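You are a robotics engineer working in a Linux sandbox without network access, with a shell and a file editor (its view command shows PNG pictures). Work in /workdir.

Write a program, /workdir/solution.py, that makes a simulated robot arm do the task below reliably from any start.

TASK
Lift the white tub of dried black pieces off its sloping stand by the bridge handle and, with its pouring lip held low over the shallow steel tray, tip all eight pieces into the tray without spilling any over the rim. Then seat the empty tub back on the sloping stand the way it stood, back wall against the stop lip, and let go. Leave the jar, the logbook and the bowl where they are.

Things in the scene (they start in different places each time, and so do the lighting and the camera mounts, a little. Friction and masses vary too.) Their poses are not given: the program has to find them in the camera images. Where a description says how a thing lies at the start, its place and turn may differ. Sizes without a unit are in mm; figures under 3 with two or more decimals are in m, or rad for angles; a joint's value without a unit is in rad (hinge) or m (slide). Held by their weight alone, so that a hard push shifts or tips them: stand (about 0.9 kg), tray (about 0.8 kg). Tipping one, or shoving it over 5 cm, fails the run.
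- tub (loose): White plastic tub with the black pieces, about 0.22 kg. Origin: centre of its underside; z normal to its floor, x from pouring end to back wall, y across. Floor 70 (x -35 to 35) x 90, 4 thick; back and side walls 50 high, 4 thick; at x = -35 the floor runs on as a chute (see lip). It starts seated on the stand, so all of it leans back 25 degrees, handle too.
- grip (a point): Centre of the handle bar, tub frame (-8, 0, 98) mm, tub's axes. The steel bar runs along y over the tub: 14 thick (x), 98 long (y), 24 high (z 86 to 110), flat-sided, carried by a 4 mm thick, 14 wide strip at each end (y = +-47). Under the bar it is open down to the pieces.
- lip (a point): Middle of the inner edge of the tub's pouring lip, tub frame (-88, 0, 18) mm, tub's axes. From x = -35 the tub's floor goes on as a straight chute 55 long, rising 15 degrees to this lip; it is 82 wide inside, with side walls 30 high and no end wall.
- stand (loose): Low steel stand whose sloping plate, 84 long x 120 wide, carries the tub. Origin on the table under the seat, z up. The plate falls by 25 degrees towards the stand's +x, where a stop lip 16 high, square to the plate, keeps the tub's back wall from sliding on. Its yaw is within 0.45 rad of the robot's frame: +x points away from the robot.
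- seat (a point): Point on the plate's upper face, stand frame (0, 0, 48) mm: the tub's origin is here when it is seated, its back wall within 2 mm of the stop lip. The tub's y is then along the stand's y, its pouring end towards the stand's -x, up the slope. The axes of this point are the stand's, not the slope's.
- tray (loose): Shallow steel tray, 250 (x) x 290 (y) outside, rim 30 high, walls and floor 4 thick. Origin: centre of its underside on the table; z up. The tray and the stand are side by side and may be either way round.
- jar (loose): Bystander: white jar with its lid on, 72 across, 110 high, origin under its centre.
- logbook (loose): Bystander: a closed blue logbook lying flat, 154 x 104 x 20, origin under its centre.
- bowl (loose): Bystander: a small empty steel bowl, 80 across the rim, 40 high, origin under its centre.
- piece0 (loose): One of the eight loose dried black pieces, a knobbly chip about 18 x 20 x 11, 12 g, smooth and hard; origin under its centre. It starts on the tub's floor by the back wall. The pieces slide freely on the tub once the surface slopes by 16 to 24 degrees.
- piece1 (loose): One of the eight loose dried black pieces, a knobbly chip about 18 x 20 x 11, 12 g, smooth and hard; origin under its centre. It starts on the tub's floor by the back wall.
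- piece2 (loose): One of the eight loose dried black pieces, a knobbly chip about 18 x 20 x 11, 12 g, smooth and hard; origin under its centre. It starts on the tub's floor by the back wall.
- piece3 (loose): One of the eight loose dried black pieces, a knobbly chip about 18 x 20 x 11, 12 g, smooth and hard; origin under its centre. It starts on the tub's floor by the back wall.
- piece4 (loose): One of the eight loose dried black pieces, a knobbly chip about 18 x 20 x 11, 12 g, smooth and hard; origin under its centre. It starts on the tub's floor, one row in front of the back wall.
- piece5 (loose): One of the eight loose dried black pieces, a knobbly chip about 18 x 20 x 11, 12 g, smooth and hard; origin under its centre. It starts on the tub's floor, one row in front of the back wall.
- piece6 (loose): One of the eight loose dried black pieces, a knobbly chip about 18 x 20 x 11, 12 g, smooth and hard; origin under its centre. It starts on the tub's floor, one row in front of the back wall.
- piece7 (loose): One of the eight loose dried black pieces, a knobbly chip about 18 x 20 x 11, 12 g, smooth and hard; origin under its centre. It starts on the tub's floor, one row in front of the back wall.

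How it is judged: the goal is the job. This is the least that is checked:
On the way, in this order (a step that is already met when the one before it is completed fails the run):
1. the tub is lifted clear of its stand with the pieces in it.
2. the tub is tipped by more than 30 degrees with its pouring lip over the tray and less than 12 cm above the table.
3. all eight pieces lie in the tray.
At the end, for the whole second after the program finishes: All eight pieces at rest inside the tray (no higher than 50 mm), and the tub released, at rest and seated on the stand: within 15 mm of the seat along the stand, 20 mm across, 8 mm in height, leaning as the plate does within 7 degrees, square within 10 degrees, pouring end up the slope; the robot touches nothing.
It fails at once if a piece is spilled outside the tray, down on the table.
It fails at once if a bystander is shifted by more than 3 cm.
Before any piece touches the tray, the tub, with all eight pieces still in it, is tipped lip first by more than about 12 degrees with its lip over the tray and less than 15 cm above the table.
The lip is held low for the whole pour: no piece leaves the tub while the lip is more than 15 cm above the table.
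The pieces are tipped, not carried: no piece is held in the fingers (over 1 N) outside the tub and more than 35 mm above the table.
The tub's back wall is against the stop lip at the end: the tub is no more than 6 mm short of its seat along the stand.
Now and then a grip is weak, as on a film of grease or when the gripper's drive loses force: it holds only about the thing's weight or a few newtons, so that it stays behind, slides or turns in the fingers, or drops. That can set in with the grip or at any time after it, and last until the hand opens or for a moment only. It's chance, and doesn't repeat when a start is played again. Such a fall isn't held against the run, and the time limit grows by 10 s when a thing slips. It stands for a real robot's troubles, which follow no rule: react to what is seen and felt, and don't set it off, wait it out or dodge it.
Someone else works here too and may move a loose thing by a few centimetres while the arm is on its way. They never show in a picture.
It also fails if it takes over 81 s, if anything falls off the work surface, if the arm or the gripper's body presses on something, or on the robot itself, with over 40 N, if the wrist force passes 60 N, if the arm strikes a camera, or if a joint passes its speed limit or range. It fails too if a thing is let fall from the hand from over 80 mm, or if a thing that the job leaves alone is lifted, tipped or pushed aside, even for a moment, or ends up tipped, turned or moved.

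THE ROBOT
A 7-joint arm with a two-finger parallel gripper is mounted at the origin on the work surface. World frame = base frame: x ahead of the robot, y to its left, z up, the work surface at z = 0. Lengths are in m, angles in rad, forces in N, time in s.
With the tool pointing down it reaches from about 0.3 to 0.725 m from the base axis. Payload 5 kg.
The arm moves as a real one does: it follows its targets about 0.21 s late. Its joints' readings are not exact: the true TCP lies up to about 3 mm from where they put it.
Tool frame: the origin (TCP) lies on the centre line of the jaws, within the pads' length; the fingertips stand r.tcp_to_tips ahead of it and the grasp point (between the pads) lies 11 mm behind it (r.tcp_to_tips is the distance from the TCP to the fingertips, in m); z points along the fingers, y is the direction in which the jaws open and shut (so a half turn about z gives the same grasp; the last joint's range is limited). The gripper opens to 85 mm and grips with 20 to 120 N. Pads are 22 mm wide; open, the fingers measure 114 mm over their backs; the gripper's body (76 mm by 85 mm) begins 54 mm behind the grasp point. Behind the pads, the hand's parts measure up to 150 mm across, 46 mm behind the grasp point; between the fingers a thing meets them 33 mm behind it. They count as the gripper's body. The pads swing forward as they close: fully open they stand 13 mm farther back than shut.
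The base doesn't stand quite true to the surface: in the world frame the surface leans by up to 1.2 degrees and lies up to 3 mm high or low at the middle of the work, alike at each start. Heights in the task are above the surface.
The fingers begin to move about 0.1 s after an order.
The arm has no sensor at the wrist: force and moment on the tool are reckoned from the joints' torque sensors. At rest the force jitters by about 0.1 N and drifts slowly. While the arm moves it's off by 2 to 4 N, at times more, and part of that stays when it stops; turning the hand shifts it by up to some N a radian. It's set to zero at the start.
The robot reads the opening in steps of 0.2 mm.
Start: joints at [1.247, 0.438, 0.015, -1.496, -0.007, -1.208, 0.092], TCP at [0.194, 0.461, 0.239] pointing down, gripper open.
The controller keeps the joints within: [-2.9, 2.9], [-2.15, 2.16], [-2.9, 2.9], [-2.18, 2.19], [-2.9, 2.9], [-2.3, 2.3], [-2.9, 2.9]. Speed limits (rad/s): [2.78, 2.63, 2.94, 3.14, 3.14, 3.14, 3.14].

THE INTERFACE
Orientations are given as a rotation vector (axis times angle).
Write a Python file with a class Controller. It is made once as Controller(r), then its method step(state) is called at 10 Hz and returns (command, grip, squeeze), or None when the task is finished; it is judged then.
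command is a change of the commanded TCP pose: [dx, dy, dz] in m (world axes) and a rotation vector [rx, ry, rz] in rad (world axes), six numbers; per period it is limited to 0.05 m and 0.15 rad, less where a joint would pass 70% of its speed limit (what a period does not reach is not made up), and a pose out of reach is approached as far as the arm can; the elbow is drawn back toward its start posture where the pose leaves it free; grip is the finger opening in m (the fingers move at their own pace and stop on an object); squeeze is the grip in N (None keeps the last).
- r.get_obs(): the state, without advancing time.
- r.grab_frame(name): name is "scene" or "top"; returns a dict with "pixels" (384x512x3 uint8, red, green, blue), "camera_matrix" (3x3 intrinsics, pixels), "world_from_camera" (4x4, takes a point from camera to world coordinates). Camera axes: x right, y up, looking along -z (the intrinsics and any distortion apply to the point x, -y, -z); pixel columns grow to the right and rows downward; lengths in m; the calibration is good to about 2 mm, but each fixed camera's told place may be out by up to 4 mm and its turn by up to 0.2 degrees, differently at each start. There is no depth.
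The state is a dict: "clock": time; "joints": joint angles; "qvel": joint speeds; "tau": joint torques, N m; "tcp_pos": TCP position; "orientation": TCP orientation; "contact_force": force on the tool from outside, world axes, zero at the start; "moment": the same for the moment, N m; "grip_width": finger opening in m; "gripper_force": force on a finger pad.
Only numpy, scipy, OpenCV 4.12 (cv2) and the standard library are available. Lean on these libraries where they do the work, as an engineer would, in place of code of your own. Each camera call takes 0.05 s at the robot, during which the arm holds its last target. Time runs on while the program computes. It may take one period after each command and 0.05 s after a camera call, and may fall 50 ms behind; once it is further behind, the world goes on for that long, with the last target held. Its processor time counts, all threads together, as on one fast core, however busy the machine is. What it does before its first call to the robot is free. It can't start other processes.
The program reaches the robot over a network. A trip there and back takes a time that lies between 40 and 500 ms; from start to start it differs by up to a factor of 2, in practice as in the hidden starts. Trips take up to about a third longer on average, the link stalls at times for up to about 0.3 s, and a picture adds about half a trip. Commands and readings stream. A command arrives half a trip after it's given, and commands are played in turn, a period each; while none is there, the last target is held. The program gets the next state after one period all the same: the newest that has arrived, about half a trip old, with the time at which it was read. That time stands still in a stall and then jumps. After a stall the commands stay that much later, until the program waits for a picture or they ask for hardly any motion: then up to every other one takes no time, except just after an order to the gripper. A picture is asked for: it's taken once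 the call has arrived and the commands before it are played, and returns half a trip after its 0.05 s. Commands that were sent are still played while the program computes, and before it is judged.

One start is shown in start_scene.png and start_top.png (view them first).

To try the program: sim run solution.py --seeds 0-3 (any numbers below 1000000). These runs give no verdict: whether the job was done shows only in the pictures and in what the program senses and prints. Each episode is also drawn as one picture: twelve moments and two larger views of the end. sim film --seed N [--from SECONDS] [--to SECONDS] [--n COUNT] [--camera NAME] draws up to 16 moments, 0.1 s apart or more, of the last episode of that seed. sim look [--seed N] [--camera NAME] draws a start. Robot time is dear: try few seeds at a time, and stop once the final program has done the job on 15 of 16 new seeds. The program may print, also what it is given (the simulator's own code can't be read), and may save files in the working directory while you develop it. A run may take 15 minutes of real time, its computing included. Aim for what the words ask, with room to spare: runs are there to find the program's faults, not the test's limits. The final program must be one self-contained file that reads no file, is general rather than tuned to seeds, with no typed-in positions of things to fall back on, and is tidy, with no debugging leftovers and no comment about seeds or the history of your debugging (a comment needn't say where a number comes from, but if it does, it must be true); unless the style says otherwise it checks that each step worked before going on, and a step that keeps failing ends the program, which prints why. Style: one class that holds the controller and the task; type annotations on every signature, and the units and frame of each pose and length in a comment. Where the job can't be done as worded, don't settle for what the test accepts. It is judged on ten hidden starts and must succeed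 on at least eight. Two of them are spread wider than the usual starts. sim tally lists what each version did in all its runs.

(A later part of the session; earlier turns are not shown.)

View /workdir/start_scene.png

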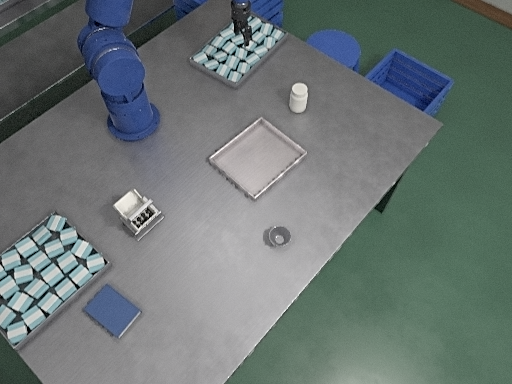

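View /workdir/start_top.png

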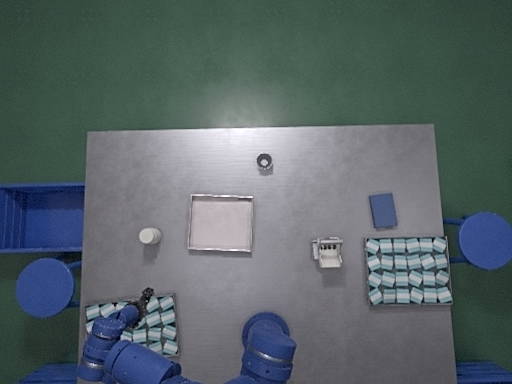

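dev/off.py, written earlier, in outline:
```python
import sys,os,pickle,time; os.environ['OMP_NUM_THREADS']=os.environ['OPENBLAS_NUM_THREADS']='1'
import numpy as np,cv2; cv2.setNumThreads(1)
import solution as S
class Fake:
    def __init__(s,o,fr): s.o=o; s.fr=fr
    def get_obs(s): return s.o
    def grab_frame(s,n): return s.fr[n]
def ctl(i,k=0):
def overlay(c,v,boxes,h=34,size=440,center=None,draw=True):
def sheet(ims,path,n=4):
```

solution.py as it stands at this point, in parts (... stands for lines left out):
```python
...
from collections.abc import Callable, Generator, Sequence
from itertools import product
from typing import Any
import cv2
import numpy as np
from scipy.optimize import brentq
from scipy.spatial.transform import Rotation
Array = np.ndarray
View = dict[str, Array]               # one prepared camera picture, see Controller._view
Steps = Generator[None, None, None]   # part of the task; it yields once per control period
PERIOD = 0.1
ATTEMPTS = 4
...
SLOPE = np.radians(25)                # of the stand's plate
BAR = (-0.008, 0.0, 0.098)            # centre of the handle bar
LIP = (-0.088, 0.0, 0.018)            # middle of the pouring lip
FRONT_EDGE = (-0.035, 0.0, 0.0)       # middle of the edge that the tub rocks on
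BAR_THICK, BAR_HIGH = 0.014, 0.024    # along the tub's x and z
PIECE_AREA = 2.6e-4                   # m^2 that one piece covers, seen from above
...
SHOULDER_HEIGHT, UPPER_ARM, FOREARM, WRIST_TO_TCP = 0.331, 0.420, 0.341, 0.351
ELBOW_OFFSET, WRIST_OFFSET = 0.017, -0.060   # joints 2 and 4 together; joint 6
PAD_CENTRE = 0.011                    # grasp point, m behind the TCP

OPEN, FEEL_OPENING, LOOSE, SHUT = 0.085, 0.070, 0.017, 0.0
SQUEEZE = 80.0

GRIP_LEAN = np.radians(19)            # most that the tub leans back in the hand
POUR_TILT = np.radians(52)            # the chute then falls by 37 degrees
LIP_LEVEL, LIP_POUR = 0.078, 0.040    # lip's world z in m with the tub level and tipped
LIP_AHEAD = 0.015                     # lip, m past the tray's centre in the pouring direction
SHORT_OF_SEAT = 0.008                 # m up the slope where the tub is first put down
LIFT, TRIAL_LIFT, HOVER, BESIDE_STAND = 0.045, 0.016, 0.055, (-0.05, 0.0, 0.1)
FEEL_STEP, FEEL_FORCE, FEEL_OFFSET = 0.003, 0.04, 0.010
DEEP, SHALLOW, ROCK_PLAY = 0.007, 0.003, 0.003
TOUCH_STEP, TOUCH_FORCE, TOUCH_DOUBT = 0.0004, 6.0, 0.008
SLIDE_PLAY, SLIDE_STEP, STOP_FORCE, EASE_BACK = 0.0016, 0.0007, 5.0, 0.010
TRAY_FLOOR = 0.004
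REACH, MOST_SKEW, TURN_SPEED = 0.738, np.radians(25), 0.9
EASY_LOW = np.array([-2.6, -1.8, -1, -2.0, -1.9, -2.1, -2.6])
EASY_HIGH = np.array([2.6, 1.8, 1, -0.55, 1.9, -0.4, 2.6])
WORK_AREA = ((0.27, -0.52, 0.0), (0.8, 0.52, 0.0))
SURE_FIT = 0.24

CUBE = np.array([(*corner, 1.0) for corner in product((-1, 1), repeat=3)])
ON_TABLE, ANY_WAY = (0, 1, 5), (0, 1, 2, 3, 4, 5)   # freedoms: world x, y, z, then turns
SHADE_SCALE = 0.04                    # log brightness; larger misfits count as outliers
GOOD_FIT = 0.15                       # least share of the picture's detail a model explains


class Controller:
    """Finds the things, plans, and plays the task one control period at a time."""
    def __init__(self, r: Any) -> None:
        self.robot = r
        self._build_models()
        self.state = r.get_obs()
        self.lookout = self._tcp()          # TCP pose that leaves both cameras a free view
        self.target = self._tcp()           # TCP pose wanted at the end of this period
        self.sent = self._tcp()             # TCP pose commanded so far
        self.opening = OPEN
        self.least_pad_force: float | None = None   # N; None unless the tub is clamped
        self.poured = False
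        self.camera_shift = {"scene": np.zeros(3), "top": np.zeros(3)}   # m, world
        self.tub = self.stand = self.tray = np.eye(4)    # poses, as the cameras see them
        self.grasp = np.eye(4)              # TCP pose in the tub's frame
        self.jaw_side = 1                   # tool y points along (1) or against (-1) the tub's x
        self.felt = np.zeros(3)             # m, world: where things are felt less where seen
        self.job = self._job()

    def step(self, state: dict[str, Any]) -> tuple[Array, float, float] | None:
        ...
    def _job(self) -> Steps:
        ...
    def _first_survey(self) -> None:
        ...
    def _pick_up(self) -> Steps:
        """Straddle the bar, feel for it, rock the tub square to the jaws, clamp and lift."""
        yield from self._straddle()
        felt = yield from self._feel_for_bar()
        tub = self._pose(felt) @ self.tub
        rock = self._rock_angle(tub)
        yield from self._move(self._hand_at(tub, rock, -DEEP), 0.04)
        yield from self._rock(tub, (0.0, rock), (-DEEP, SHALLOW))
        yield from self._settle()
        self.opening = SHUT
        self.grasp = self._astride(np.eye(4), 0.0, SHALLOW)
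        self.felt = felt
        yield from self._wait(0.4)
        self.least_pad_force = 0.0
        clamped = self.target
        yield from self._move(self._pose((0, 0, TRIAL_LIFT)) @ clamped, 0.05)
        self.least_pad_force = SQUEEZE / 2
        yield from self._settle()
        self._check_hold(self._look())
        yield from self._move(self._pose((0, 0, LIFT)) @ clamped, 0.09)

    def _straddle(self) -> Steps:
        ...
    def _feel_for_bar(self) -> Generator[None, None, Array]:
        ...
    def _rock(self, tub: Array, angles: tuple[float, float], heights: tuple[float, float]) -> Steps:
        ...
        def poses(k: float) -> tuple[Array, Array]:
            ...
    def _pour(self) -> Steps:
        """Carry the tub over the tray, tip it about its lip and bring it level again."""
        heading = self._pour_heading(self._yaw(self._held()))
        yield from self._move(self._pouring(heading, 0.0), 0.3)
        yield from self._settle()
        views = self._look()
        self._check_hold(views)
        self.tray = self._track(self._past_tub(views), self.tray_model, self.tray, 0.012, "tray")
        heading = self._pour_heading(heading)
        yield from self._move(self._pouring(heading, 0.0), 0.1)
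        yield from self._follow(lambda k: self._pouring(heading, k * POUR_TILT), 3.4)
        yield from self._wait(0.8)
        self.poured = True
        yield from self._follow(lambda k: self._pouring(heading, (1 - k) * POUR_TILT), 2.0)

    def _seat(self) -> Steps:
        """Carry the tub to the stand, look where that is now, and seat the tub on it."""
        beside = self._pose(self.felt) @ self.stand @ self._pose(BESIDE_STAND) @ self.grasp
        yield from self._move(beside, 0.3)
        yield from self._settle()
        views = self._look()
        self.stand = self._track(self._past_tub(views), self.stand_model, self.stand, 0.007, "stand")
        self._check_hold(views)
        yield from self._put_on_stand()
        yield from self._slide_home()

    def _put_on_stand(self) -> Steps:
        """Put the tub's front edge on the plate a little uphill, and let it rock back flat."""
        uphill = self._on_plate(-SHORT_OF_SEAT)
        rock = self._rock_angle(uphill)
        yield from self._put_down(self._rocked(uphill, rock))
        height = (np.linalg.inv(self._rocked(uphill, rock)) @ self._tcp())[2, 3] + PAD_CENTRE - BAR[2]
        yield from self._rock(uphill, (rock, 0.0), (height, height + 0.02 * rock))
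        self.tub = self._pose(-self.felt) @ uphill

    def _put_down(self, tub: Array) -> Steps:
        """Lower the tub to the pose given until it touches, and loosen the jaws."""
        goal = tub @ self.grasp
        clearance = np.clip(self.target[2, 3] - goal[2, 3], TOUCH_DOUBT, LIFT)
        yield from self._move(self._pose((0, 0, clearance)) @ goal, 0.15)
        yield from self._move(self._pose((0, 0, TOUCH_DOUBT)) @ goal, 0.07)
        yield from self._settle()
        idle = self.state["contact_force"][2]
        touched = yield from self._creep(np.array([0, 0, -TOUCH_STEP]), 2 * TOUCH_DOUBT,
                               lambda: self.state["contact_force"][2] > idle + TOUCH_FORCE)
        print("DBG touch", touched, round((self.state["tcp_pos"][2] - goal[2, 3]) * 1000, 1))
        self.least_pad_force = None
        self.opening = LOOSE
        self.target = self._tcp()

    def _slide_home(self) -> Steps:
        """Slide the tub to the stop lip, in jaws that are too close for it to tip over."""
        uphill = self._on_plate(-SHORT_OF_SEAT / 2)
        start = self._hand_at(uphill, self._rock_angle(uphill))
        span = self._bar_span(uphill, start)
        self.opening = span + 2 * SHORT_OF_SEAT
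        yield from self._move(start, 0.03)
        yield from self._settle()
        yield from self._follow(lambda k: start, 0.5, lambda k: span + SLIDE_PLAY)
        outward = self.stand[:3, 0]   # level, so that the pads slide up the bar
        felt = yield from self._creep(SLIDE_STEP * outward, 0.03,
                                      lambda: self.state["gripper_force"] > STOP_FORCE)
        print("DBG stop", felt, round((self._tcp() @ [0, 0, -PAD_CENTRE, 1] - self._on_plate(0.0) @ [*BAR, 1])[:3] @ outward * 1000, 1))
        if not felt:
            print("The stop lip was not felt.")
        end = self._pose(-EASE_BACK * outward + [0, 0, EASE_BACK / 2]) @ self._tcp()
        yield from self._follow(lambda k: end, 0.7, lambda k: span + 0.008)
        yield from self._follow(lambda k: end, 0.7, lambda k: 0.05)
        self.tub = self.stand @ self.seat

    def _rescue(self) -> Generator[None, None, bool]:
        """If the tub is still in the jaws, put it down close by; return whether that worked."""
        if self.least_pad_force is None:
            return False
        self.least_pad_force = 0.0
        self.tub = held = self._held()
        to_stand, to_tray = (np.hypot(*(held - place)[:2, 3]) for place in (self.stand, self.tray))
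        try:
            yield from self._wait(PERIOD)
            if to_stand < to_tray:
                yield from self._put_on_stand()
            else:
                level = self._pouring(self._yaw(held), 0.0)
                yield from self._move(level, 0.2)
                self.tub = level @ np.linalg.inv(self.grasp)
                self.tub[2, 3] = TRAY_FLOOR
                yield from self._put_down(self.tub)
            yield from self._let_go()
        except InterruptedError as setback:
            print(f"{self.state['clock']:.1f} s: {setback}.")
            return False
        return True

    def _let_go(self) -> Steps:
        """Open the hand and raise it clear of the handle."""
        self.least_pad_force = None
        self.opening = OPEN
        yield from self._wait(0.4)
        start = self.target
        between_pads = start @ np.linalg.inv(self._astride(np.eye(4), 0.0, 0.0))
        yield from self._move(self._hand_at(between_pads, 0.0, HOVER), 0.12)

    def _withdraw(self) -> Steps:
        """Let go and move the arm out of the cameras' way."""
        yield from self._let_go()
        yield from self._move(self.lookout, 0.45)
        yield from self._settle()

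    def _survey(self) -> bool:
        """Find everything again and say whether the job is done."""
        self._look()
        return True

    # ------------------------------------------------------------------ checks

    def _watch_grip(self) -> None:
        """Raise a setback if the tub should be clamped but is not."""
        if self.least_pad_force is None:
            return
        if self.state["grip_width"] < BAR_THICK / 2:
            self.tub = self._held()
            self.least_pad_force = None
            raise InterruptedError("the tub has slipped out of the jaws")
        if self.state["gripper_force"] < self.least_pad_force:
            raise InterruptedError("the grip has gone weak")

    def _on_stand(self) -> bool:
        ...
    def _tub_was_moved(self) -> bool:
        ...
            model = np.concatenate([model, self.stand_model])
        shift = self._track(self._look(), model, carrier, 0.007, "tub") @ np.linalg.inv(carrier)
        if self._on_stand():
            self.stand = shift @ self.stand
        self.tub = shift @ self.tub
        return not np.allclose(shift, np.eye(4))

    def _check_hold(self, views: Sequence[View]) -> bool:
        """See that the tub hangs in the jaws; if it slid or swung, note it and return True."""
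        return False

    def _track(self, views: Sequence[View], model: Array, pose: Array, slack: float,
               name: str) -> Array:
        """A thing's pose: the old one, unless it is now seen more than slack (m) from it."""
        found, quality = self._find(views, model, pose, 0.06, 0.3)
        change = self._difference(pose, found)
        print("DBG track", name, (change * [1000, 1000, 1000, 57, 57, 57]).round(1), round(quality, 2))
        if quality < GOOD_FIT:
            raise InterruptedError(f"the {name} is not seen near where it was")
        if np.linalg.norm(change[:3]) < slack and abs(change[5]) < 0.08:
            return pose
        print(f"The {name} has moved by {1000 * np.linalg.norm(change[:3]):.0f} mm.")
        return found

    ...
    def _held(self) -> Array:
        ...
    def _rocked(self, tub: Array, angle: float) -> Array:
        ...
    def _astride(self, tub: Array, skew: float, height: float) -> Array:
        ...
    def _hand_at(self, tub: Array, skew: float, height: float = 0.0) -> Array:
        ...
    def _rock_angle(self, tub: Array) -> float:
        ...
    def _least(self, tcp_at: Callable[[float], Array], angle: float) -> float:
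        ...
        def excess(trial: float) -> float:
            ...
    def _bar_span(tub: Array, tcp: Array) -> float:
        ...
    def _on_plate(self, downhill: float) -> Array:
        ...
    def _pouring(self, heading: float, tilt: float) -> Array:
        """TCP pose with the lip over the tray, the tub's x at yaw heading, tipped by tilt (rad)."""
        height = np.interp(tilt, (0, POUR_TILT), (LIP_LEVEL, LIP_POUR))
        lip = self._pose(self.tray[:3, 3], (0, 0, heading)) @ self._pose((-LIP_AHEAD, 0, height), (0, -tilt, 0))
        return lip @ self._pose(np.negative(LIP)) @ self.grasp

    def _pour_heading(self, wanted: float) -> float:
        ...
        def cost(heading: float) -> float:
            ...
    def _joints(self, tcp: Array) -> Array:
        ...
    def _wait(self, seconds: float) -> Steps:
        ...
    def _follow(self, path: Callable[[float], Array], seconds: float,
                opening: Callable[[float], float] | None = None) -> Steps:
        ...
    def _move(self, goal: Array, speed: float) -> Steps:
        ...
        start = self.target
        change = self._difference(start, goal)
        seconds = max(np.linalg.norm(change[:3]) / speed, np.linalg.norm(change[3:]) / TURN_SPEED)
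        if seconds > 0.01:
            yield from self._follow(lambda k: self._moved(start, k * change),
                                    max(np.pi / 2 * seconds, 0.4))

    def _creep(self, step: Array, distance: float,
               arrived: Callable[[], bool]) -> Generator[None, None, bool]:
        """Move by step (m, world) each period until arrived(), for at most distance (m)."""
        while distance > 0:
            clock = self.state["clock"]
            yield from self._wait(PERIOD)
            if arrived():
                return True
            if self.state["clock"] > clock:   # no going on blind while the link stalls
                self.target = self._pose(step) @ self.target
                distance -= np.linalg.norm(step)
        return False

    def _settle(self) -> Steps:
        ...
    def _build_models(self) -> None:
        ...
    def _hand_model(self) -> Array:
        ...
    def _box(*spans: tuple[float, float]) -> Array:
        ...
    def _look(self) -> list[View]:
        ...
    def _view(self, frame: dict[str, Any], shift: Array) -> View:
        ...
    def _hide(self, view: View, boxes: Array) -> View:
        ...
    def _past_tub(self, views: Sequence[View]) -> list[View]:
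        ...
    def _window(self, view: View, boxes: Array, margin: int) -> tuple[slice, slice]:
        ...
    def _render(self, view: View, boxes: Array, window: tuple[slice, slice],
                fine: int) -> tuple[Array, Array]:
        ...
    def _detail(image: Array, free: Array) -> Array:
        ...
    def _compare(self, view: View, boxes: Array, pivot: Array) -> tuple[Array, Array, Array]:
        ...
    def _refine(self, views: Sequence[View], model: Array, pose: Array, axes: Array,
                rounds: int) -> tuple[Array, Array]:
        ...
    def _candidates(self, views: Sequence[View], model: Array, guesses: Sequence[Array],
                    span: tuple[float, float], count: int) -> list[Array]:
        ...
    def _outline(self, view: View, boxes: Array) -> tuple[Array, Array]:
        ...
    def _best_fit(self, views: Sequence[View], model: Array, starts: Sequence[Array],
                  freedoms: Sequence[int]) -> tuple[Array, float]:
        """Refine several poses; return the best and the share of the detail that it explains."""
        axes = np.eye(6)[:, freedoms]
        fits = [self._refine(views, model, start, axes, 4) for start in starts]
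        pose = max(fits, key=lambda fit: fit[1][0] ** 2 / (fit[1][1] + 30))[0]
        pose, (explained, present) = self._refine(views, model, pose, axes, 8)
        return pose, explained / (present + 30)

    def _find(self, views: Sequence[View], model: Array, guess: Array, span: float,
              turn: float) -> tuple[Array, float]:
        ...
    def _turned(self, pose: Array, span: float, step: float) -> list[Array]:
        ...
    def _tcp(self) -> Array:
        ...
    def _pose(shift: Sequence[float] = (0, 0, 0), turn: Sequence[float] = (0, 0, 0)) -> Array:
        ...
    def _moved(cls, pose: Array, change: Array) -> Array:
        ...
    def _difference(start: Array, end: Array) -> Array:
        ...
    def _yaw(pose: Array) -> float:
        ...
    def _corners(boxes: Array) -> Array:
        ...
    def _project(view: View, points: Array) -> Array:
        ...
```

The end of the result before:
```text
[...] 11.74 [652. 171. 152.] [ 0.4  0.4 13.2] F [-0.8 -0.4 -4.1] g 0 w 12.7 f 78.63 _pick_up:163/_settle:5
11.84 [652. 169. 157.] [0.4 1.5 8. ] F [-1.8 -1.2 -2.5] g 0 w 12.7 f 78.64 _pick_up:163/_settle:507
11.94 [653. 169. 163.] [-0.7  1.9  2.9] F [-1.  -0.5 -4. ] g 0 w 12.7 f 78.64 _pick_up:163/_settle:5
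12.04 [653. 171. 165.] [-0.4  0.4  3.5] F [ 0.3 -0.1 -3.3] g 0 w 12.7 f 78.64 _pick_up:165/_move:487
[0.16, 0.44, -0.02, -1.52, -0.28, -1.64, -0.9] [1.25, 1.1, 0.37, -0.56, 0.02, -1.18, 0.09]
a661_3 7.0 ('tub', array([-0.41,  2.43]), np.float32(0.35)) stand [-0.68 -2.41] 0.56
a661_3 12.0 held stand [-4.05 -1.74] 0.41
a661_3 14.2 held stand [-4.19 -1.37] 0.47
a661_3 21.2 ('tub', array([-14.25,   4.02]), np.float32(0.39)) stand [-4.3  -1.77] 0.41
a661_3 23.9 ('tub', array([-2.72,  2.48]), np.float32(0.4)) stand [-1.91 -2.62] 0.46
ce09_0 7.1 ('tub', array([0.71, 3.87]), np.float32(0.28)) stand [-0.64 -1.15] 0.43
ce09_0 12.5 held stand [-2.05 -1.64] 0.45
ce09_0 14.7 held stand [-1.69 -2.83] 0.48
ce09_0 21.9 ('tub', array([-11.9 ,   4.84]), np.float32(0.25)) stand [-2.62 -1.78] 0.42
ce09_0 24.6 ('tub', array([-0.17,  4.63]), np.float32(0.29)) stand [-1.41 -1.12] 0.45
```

```bash
cd /workdir/dev; cat > t8.py <<'E'
from off import *
ims=[]
for n in sys.argv[1:]:
  for ph,c in looks(n):
    if c.state['grip_width']>.014: continue
    V=c._look(); H=c._held(); tcp=c._tcp(); model=c.tub_model if c.poured else c.full_tub_model
    down=tcp[:3,2]; jaw=tcp[:3,1]
    t=time.time()
    prof=[(lambda d:d[0]/(d[1]+30))(sum(c._compare(v,c._pose(down*s/1000)@H@model,H[:3,3])[0] for v in V)) for s in range(-8,29,4)]
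    bar=(H@[*S.BAR,1])[:3]; M=c._pose(np.negative(S.BAR))@model; B=H@c._pose(S.BAR)
    ax=np.zeros((6,2)); ax[:3,0]=down; ax[3:,1]=jaw
    fits=[c._refine(V,M,c._pose(down*s)@B,ax,5) for s in (0,.008,.016,.024)]
    p,d=max(fits,key=lambda f:f[1][0]/(f[1][1]+30)); ch=c._difference(B,p)
    print(n,ph[-8:],round(c.state['clock'],1),(np.array(prof)*100).astype(int),'slide',round(ch[:3]@down*1000,1),'roll',round(np.degrees(ch[3:]@jaw),1),round(d[0]/(d[1]+30),2))
    ims.append(overlay(c,V[0],H@model,h=30,size=360))
sheet(ims,'/tmp/z.png',5)
E
python3 t8.py a661_3 ce09_0 d5ce_1 a661_1
```

View /tmp/z.png

```text
a661_3  12.0 [30 31 30 28 27 27 27 26 23 22] slide -4.2 roll 2.7 0.34
a661_3  14.2 [28 29 30 24 17 15 16 17 15 13] slide -1.9 roll 2.2 0.39
ce09_0  12.5 [23 23 18 16 15 14 14 15 14 14] slide -4.9 roll 0.5 0.24
ce09_0  14.7 [24 29 27 24 21 18 15 14 14 13] slide 0.7 roll 3.0 0.33
d5ce_1 _pick_up 24.1 [12 11 10 11 10  8  8  9 10 10] slide -2.9 roll 1.2 0.13
d5ce_1 _pour 28.4 [12 13 17 22 20 15 10  7  6  7] slide 4.6 roll 3.5 0.33
d5ce_1 _seat 38.7 [13 16 19 20 18 19 23 23 17 12] slide 15.4 roll 3.6 0.3
a661_1 _pick_up 11.8 [25 31 31 28 24 23 23 25 26 25] slide -1.4 roll -0.3 0.34
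a661_1 _pour 15.5 [27 34 37 32 23 15 10  8 10 11] slide -1.1 roll 0.4 0.38
a661_1 _seat 25.3 [24 28 33 36 33 28 23 22 23 24] slide 4.6 roll 1.6 0.4
a661_1 _pick_up 46.0 [25 27 29 31 32 27 22 21 20 20] slide 5.2 roll -1.0 0.33
a661_1 _seat 48.0 [16 21 26 27 25 21 16 13 15 15] slide 2.3 roll -1.0 0.28
```

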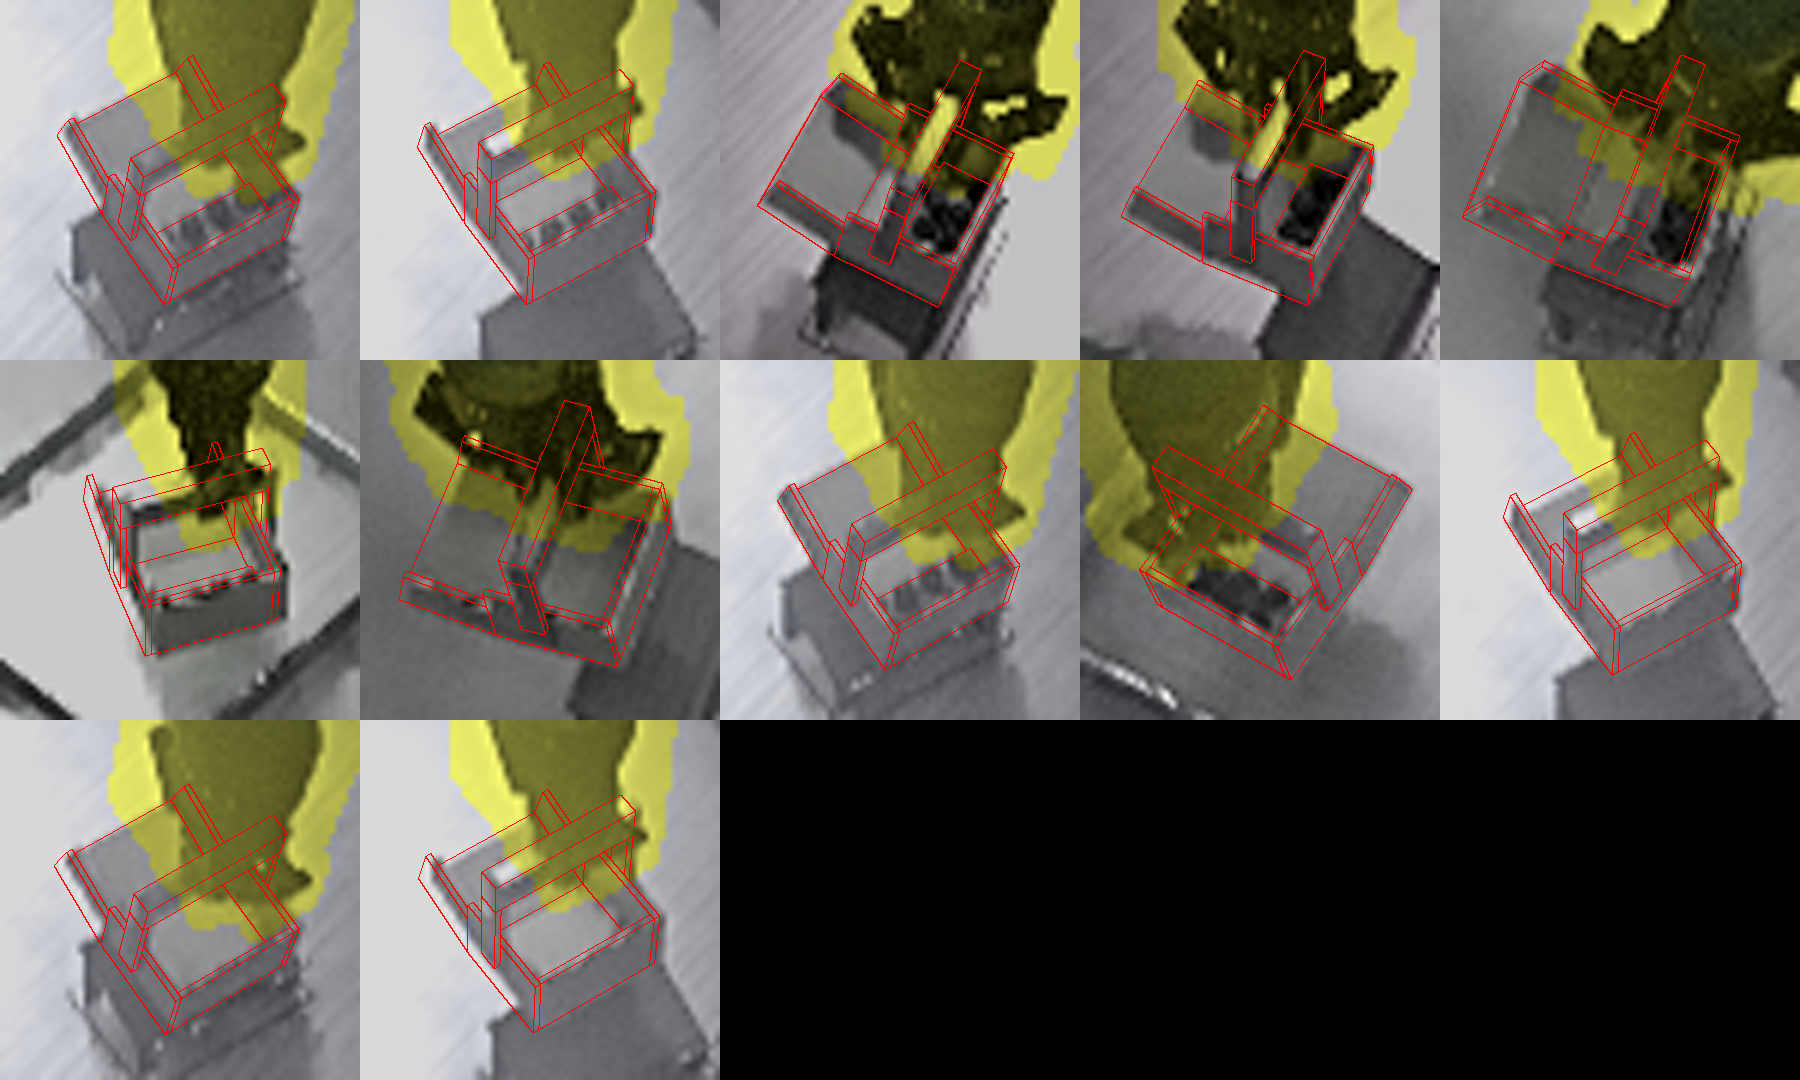

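```bash
cd /workdir; python3 - <<'E'
s=open('solution.py').read()
def cut(a,b,new):
    global s
    i=s.index(a); j=s.index(b,i); s=s[:i]+new+s[j:]
def rep(a,b):
    global s
    assert a in s,a
    s=s.replace(a,b)
rep('''        self.felt = felt
        yield from self._wait(0.4)
        self.least_pad_force = 0.0
        clamped = self.target
        yield from self._move(self._pose((0, 0, TRIAL_LIFT)) @ clamped, 0.05)
        self.least_pad_force = SQUEEZE / 2
        yield from self._settle()
        self._check_hold(self._look())
        yield from self._move(self._pose((0, 0, LIFT)) @ clamped, 0.09)
''','''        if not self.felt.any():
            self.felt = felt
        yield from self._until(lambda: self.state["gripper_force"] > SQUEEZE / 2, 1.0)
        self.least_pad_force = SQUEEZE / 2
        rise = max(LIFT, CARRY_HEIGHT - tub[2, 3])
        yield from self._move(self._pose((0, 0, rise)) @ self.target, 0.08)
        yield from self._settle()
''')
rep('''        self._check_hold(views)
        self.tray =''','''        self.tray =''')
rep('''        self._check_hold(views)
        yield from self._put_on_stand()
''','''        print("DBG pieces tub", self._pieces(views, self._held() @ self.tub_model, 2), "tray", self._pieces(self._past_tub(views), self.tray @ self.tray_model, 1))
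        yield from self._put_on_stand(self._slip(views))
''')
rep("def _put_on_stand(self)","def _put_on_stand(self, slip: float)")
rep("self._put_down(self._rocked(uphill, rock))","self._put_down(self._rocked(uphill, rock), slip)")
rep("        self.tub = self._pose(-self.felt) @ uphill\n","        self.tub = self.stand @ self.seat @ self._pose((-SHORT_OF_SEAT / 2, 0, 0))\n")
cut("    def _put_down(self","        idle =",'''    def _put_down(self, tub: Array, early: float) -> Steps:
        """Lower the tub to the pose given, expecting it to touch up to early (m) sooner; loosen."""
        goal, doubt = tub @ self.grasp, TOUCH_DOUBT + early
        clearance = np.clip(self.target[2, 3] - goal[2, 3], doubt, max(doubt, LIFT))
        yield from self._move(self._pose((0, 0, clearance)) @ goal, 0.15)
        yield from self._move(self._pose((0, 0, doubt)) @ goal, 0.07)
        yield from self._settle()
''')
rep("2 * TOUCH_DOUBT,","doubt + TOUCH_DOUBT,")
rep('''        uphill = self._on_plate(-SHORT_OF_SEAT / 2)
        start = self._hand_at(uphill, self._rock_angle(uphill))
        span = self._bar_span(uphill, start)
        self.opening = span + 2 * SHORT_OF_SEAT
        yield from self._move(start, 0.03)
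        yield from self._settle()
        yield from self._follow(lambda k: start, 0.5, lambda k: span + SLIDE_PLAY)
''','''        seated = self._on_plate(0.0)
        start = self._hand_at(seated, self._rock_angle(seated))
        span = self._bar_span(seated, start)
        yield from self._follow(lambda k: start, 0.8, lambda k: span + 2 * SHORT_OF_SEAT)
        yield from self._settle()
        yield from self._follow(lambda k: start, 0.5, lambda k: span + SLIDE_PLAY)
''')
cut("    def _rescue(self)","    def _let_go(self)",'''    def _rescue(self) -> Generator[None, None, bool]:
        """If the tub is still in the jaws, put it down close by; True if it needs a new grip."""
        if self.least_pad_force is None:
            return False
        self.least_pad_force = 0.0
        held = self._held()
        to_stand, to_tray = (np.hypot(*(held - place)[:2, 3]) for place in (self.stand, self.tray))
        try:
            if to_tray < to_stand:
                level = self._pouring(self._yaw(held), 0.0)
                yield from self._move(level, 0.2)
                resting = level @ np.linalg.inv(self.grasp)
                resting[2, 3] = TRAY_FLOOR
                yield from self._put_down(resting, PIECE_HEIGHT)
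                self.tub = self._pose(-self.felt) @ resting
            elif self.poured or to_stand > 0.04:
                yield from self._seat()
            else:
                yield from self._put_on_stand(0.0)
        except InterruptedError as setback:
            print(f"{self.state['clock']:.1f} s: {setback}.")
            return False
        if self.poured and self._on_stand():
            return False
        yield from self._let_go()
        return True

''')
cut("    def _survey(self)","    # ------------------------------------------------------------------ checks",'''    def _survey(self) -> bool:
        """Find everything again and say whether the job is done."""
        views = self._look()
        self.tub = self._find_tub(views)
        past_tub = [self._hide(view, self.tub @ self.tub_model) for view in views]
        self.tray = self._track(past_tub, self.tray_model, self.tray, 0.012, "tray")
        stand, quality = self._find(past_tub, self.stand_model, self.stand, 0.04, 0.2)
        off_seat = self._difference(np.eye(4), np.linalg.inv(stand @ self.seat) @ self.tub)
        left = self._pieces(views, self.tub @ self.tub_model, 2)
        print("DBG survey", (off_seat * [1000, 1000, 1000, 57, 57, 57]).round(1), round(quality, 2), "stand", (self._difference(self.stand, stand) * [1000, 1000, 1000, 57, 57, 57]).round(1),
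              "left", left, "tray", self._pieces(past_tub, self.tray @ self.tray_model, 1))
        return self.poured and self._on_stand()

''')
cut("    def _check_hold(self","    def _track(self",'''    def _slip(self, views: Sequence[View]) -> float:
        """How far (m) the tub seems to have slid out of the jaws. A swing goes into the grasp."""
        _, jaws, down = self._tcp()[:3, :3].T
        at_bar = self._held() @ self._pose(BAR)
        model = self._pose(np.negative(BAR)) @ self.tub_model
        axes = np.array([[*down, 0, 0, 0], [0, 0, 0, *jaws]]).T
        starts = [self._moved(at_bar, axes @ guess)
                  for guess in ((0, 0), (0.01, 0), (0.02, 0), (0.01, 0.15), (0.01, -0.15))]
        slide, swing = self._difference(at_bar, self._best_fit(views, model, starts, axes)[0]) @ axes
        print("DBG slip", round(slide * 1000, 1), round(np.degrees(swing), 1))
        if abs(swing) > np.radians(8):
            turned = self._moved(at_bar, axes @ (0, swing))
            self.grasp = self._pose(BAR) @ np.linalg.inv(turned) @ self._held() @ self.grasp
        return np.clip(slide, 0, BAR_HIGH)

    def _find_tub(self, views: Sequence[View]) -> Array:
        """Pose of the tub: on the plate, upright near where it was let go, or leaning there."""
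        model = self.tub_model if self.poured else self.full_tub_model
        fits = [self._find(views, model, self.stand @ self.seat, 0.05, 0.2)]
        upright = self._pose((*self.tub[:2, 3], TRAY_FLOOR / 2), (0, 0, self._yaw(self.tub)))
        starts = self._candidates(views, model, self._turned(upright, 0.9, 0.15), (0.13, 0.13), 5)
        fits.append(self._best_fit(views, model, starts, ON_TABLE))
        pose, quality = max(fits, key=lambda fit: fit[1])
        leaning = [turned @ self._pose((0, 0, 0.015), tilt)
                   for turned in self._turned(upright, 0.6, 0.2)
                   for tilt in ((0.3, 0, 0), (-0.3, 0, 0), (0, 0.35, 0), (0, -0.28, 0))]
        starts = self._candidates(views, model, leaning, (0.13, 0.13), 5)
        starts += [pose, self._rocked(self.stand @ self.seat, np.radians(13))]
        free, free_quality = self._best_fit(views, model, starts, ANY_WAY)
        print("DBG find_tub", [round(float(f[1]), 2) for f in fits], round(free_quality, 2), (self._difference(pose, free) * [1000, 1000, 1000, 57, 57, 57]).round(1))
        if free_quality > 1.25 * quality:
            pose, quality = free, free_quality
        if quality < GOOD_FIT or pose[2, 2] < np.cos(np.radians(40)):
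            raise RuntimeError("the tub is not seen standing upright, so it cannot be picked up")
        return pose

    def _pieces(self, views: Sequence[View], boxes: Array, floors: int) -> Any:
        """About how many pieces lie on the first `floors` boxes (world), judged by dark area."""
        counts = []
        for view in views:
            window = self._window(view, boxes, 2)
            faces, depth = self._render(view, boxes, window, 1)
            floor = np.isin(faces, 3 * np.arange(1, floors + 1)) * view["free"][window]
            floor = cv2.erode(floor, np.ones((3, 3))) > 0
            if floor.sum() < 30:
                counts.append(None)
                continue
            grey = view["log"][window].mean(axis=2)
            darkness = (np.percentile(grey[floor], 60) - grey)[floor]
            focal = np.linalg.norm(np.cross(view["projection"][0, :3], view["projection"][2, :3]))
            area = (depth[floor] / focal) ** 2
            counts.append(([round(float(area @ (darkness > d) / PIECE_AREA), 1) for d in (0.3, 0.5, 0.7, 0.9)], round(float(darkness.max()), 2)))
        return counts

''')
rep("    def _creep(self",'''    def _until(self, condition: Callable[[], bool], seconds: float) -> Steps:
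        """Hold still until condition() is met, for at most the time given."""
        for _ in range(round(seconds / PERIOD)):
            if condition():
                return
            yield from self._wait(PERIOD)

    def _creep(self''')
rep("freedoms: Sequence[int]) ->","axes: Array) ->")
rep("        axes = np.eye(6)[:, freedoms]\n","")
rep("ON_TABLE, ANY_WAY = (0, 1, 5), (0, 1, 2, 3, 4, 5)   # freedoms: world x, y, z, then turns","ANY_WAY = np.eye(6)\nON_TABLE = ANY_WAY[:, (0, 1, 5)]")
rep("np.interp(tilt, (0, POUR_TILT), (LIP_LEVEL, LIP_POUR))","np.interp(tilt, LIP_TILTS, LIP_HEIGHTS)")
cut("LIP_LEVEL, LIP_POUR =","LIP_AHEAD","LIP_TILTS, LIP_HEIGHTS = np.radians([0, 30, 42]), (0.083, 0.054, 0.038)\n")
rep("TRAY_FLOOR = 0.004","TRAY_FLOOR, PIECE_HEIGHT, CARRY_HEIGHT = 0.004, 0.011, 0.065")
open('solution.py','w').write(s)
E
sim run dev/wrap.py --seeds 2-5
```

```text
seed 2: ran (45.63 s, 3.73 s of it while the program computed)
  peaks (forces smoothed over 0.04 s; joint_speed as a share of its limit): {'wrist_N': 16.36, 'joint_speed': 0.36}; upsets: ['tray was moved 19 mm at 13.9 s']
  printed:
    DBG track tub [0.1 0.6 0.  0.  0.  0.6] 0.25
    DBG track tub [0.8 1.1 0.  0.  0.  0.7] 0.28
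    DBG track tray [14.4 -9.4  0.   0.   0.  -0.1] 0.43
    The tray has moved by 17 mm.
    DBG track stand [-2.6  0.1  0.   0.   0.  -0.6] 0.36
    DBG pieces tub [([1.5, 0.1, 0.0, 0.0], 0.53), ([0.0, 0.0, 0.0, 0.0], 0.12)] tray [([17.7, 7.1, 5.2, 4.2], 2.15), ([10.0, 4.7, 2.9, 2.0], 1.69)]
    DBG slip 3.5 -1.6
    DBG touch True 0.6
    DBG stop True 15.2
    DBG find_tub [0.23, 0.14] 0.23 [ 0.9 -0.8  0.9 -0.1 -0.4  0. ]
    DBG track tray [-0.2  0.   0.   0.   0.  -0.1] 0.27
    DBG survey [-8.   3.5 -3.8  1.1 -0.  -2.4] 0.18 stand [12.5 -9.2  0.   0.   0.   2.5] left [([2.9, 0.3, 0.0, 0.0], 0.65), ([2.3, 0.0, 0.0, 0.0], 0.46)] tray [([14.6, 7.0, 5.2, 4.0], 2.16), ([10.1, 4.8, 3.1, 2.2], 1.94)]
    Done: the pieces are in the tray and the empty tub is seated.
    log b20f_0 felt [-2.5  0.9  0.5]
seed 3: ran (46.12 s, 3.63 s of it while the program computed)
  peaks (forces smoothed over 0.04 s; joint_speed as a share of its limit): {'wrist_N': 13.6, 'joint_speed': 0.44}; upsets: ['tray was moved 25 mm at 3.5 s']
  printed:
    DBG track tub [-0.2  0.   0.   0.   0.  -0. ] 0.45
    DBG track tub [-0.1  0.7  0.   0.   0.  -0.1] 0.43
    DBG track tray [-3.9 19.1  0.   0.   0.  -0.3] 0.39
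    The tray has moved by 19 mm.
    DBG track stand [-2.3  1.7  0.   0.   0.  -0.5] 0.56
    DBG pieces tub [([0.8, 0.2, 0.0, 0.0], 0.58), None] tray [([7.1, 5.1, 3.3, 2.2], 2.24), ([9.0, 4.9, 3.4, 2.3], 2.07)]
    DBG slip 4.7 -0.5
    DBG touch True 0.4
    DBG stop True 21.7
    DBG find_tub [0.4, 0.17] 0.39 [ 1.5  0.3  0.2  0.2 -0.9 -0.1]
    DBG track tray [-9.3  2.8  0.   0.   0.   0.2] 0.28
    DBG survey [ 1.  -1.5  0.5 -0.  -0.   0. ] 0.27 stand [11.6  2.9  0.   0.   0.  -0.2] left [([3.7, 1.0, 0.1, 0.0], 0.72), ([3.6, 0.0, 0.0, 0.0], 0.43)] tray [([7.4, 4.9, 3.3, 2.0], 1.83), ([9.0, 4.8, 3.4, 2.4], 2.18)]
    Done: the pieces are in the tray and the empty tub is seated.
    log 0512_0 felt [ 0.4  0.  -0.1]
seed 4: ran (45.38 s, 3.78 s of it while the program computed)
  peaks (forces smoothed over 0.04 s; joint_speed as a share of its limit): {'wrist_N': 10.42, 'joint_speed': 0.37}
  printed:
    DBG track tub [0.6 2.8 0.  0.  0.  0.6] 0.29
    DBG track tub [0. 3. 0. 0. 0. 1.] 0.31
    DBG track tray [-2.6 -0.9  0.   0.   0.   0.1] 0.36
    DBG track stand [-4.8 -4.9  0.   0.   0.  -0.8] 0.26
    DBG pieces tub [([0.0, 0.0, 0.0, 0.0], 0.21), None] tray [([13.7, 7.3, 4.7, 3.4], 1.5), ([9.1, 4.1, 3.2, 2.6], 2.38)]
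    DBG slip 3.6 1.5
    DBG touch True -0.1
    DBG stop False 27.2
    The stop lip was not felt.
    DBG find_tub [0.5, 0.21] 0.53 [ 0.7  2.4  0.   4.8 -1.4 -1.8]
    DBG track tray [-4.1 -7.8  0.   0.   0.   0. ] 0.23
    DBG survey [ 1.8  8.5  0.9 -0.  -0.   0.1] 0.26 stand [ 13.1 -14.    0.    0.    0.   -0. ] left [([0.0, 0.0, 0.0, 0.0], 0.23), ([0.0, 0.0, 0.0, 0.0], 0.3)] tray [([13.4, 7.2, 4.5, 3.5], 1.53), ([9.2, 4.2, 3.2, 2.4], 2.46)]
    Done: the pieces are in the tray and the empty tub is seated.
    log 655e_0 felt [ 2.5 -1.  -0.9]
seed 5: ran (45.54 s, 3.66 s of it while the program computed)
  peaks (forces smoothed over 0.04 s; joint_speed as a share of its limit): {'wrist_N': 12.85, 'joint_speed': 0.42}
  printed:
    DBG track tub [-0.5 -0.4  0.   0.   0.   0.2] 0.35
    DBG track tub [-0.1  0.3  0.   0.   0.   0. ] 0.36
    DBG track tray [-4.9  2.1  0.   0.   0.  -0.1] 0.35
    DBG track stand [-0.9 -3.1  0.   0.   0.   1. ] 0.43
    DBG pieces tub [([2.4, 1.0, 0.1, 0.0], 0.74), None] tray [([10.6, 6.2, 5.0, 3.9], 2.09), ([18.7, 6.6, 3.7, 2.3], 1.51)]
    DBG slip 1.6 1.5
    DBG touch True 0.1
    DBG stop True 13.2
    DBG find_tub [0.29, 0.15] 0.29 [ 2.8 -0.1 -0.9 -1.7 -2.3 -0.2]
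    DBG track tray [-5.   1.8  0.   0.   0.  -0.1] 0.3
    DBG survey [ 0.4  2.3  0.2  0.4 -0.  -0.9] 0.41 stand [ 0.6 -0.9  0.   0.   0.   0.6] left [([2.8, 0.2, 0.0, 0.0], 0.57), ([5.0, 0.0, 0.0, 0.0], 0.45)] tray [([10.8, 6.0, 5.0, 4.0], 2.11), ([13.5, 5.6, 3.6, 2.3], 1.6)]
    Done: the pieces are in the tray and the empty tub is seated.
    log ce09_1 felt [ 2.4  0.7 -0.3]
seed 2 drawn, picture: /workdir/pics/film_24_2.png
seed 3 drawn, picture: /workdir/pics/film_24_3.png
seed 4 drawn, picture: /workdir/pics/film_24_4.png
seed 5 drawn, picture: /workdir/pics/film_24_5.png
4 run
```

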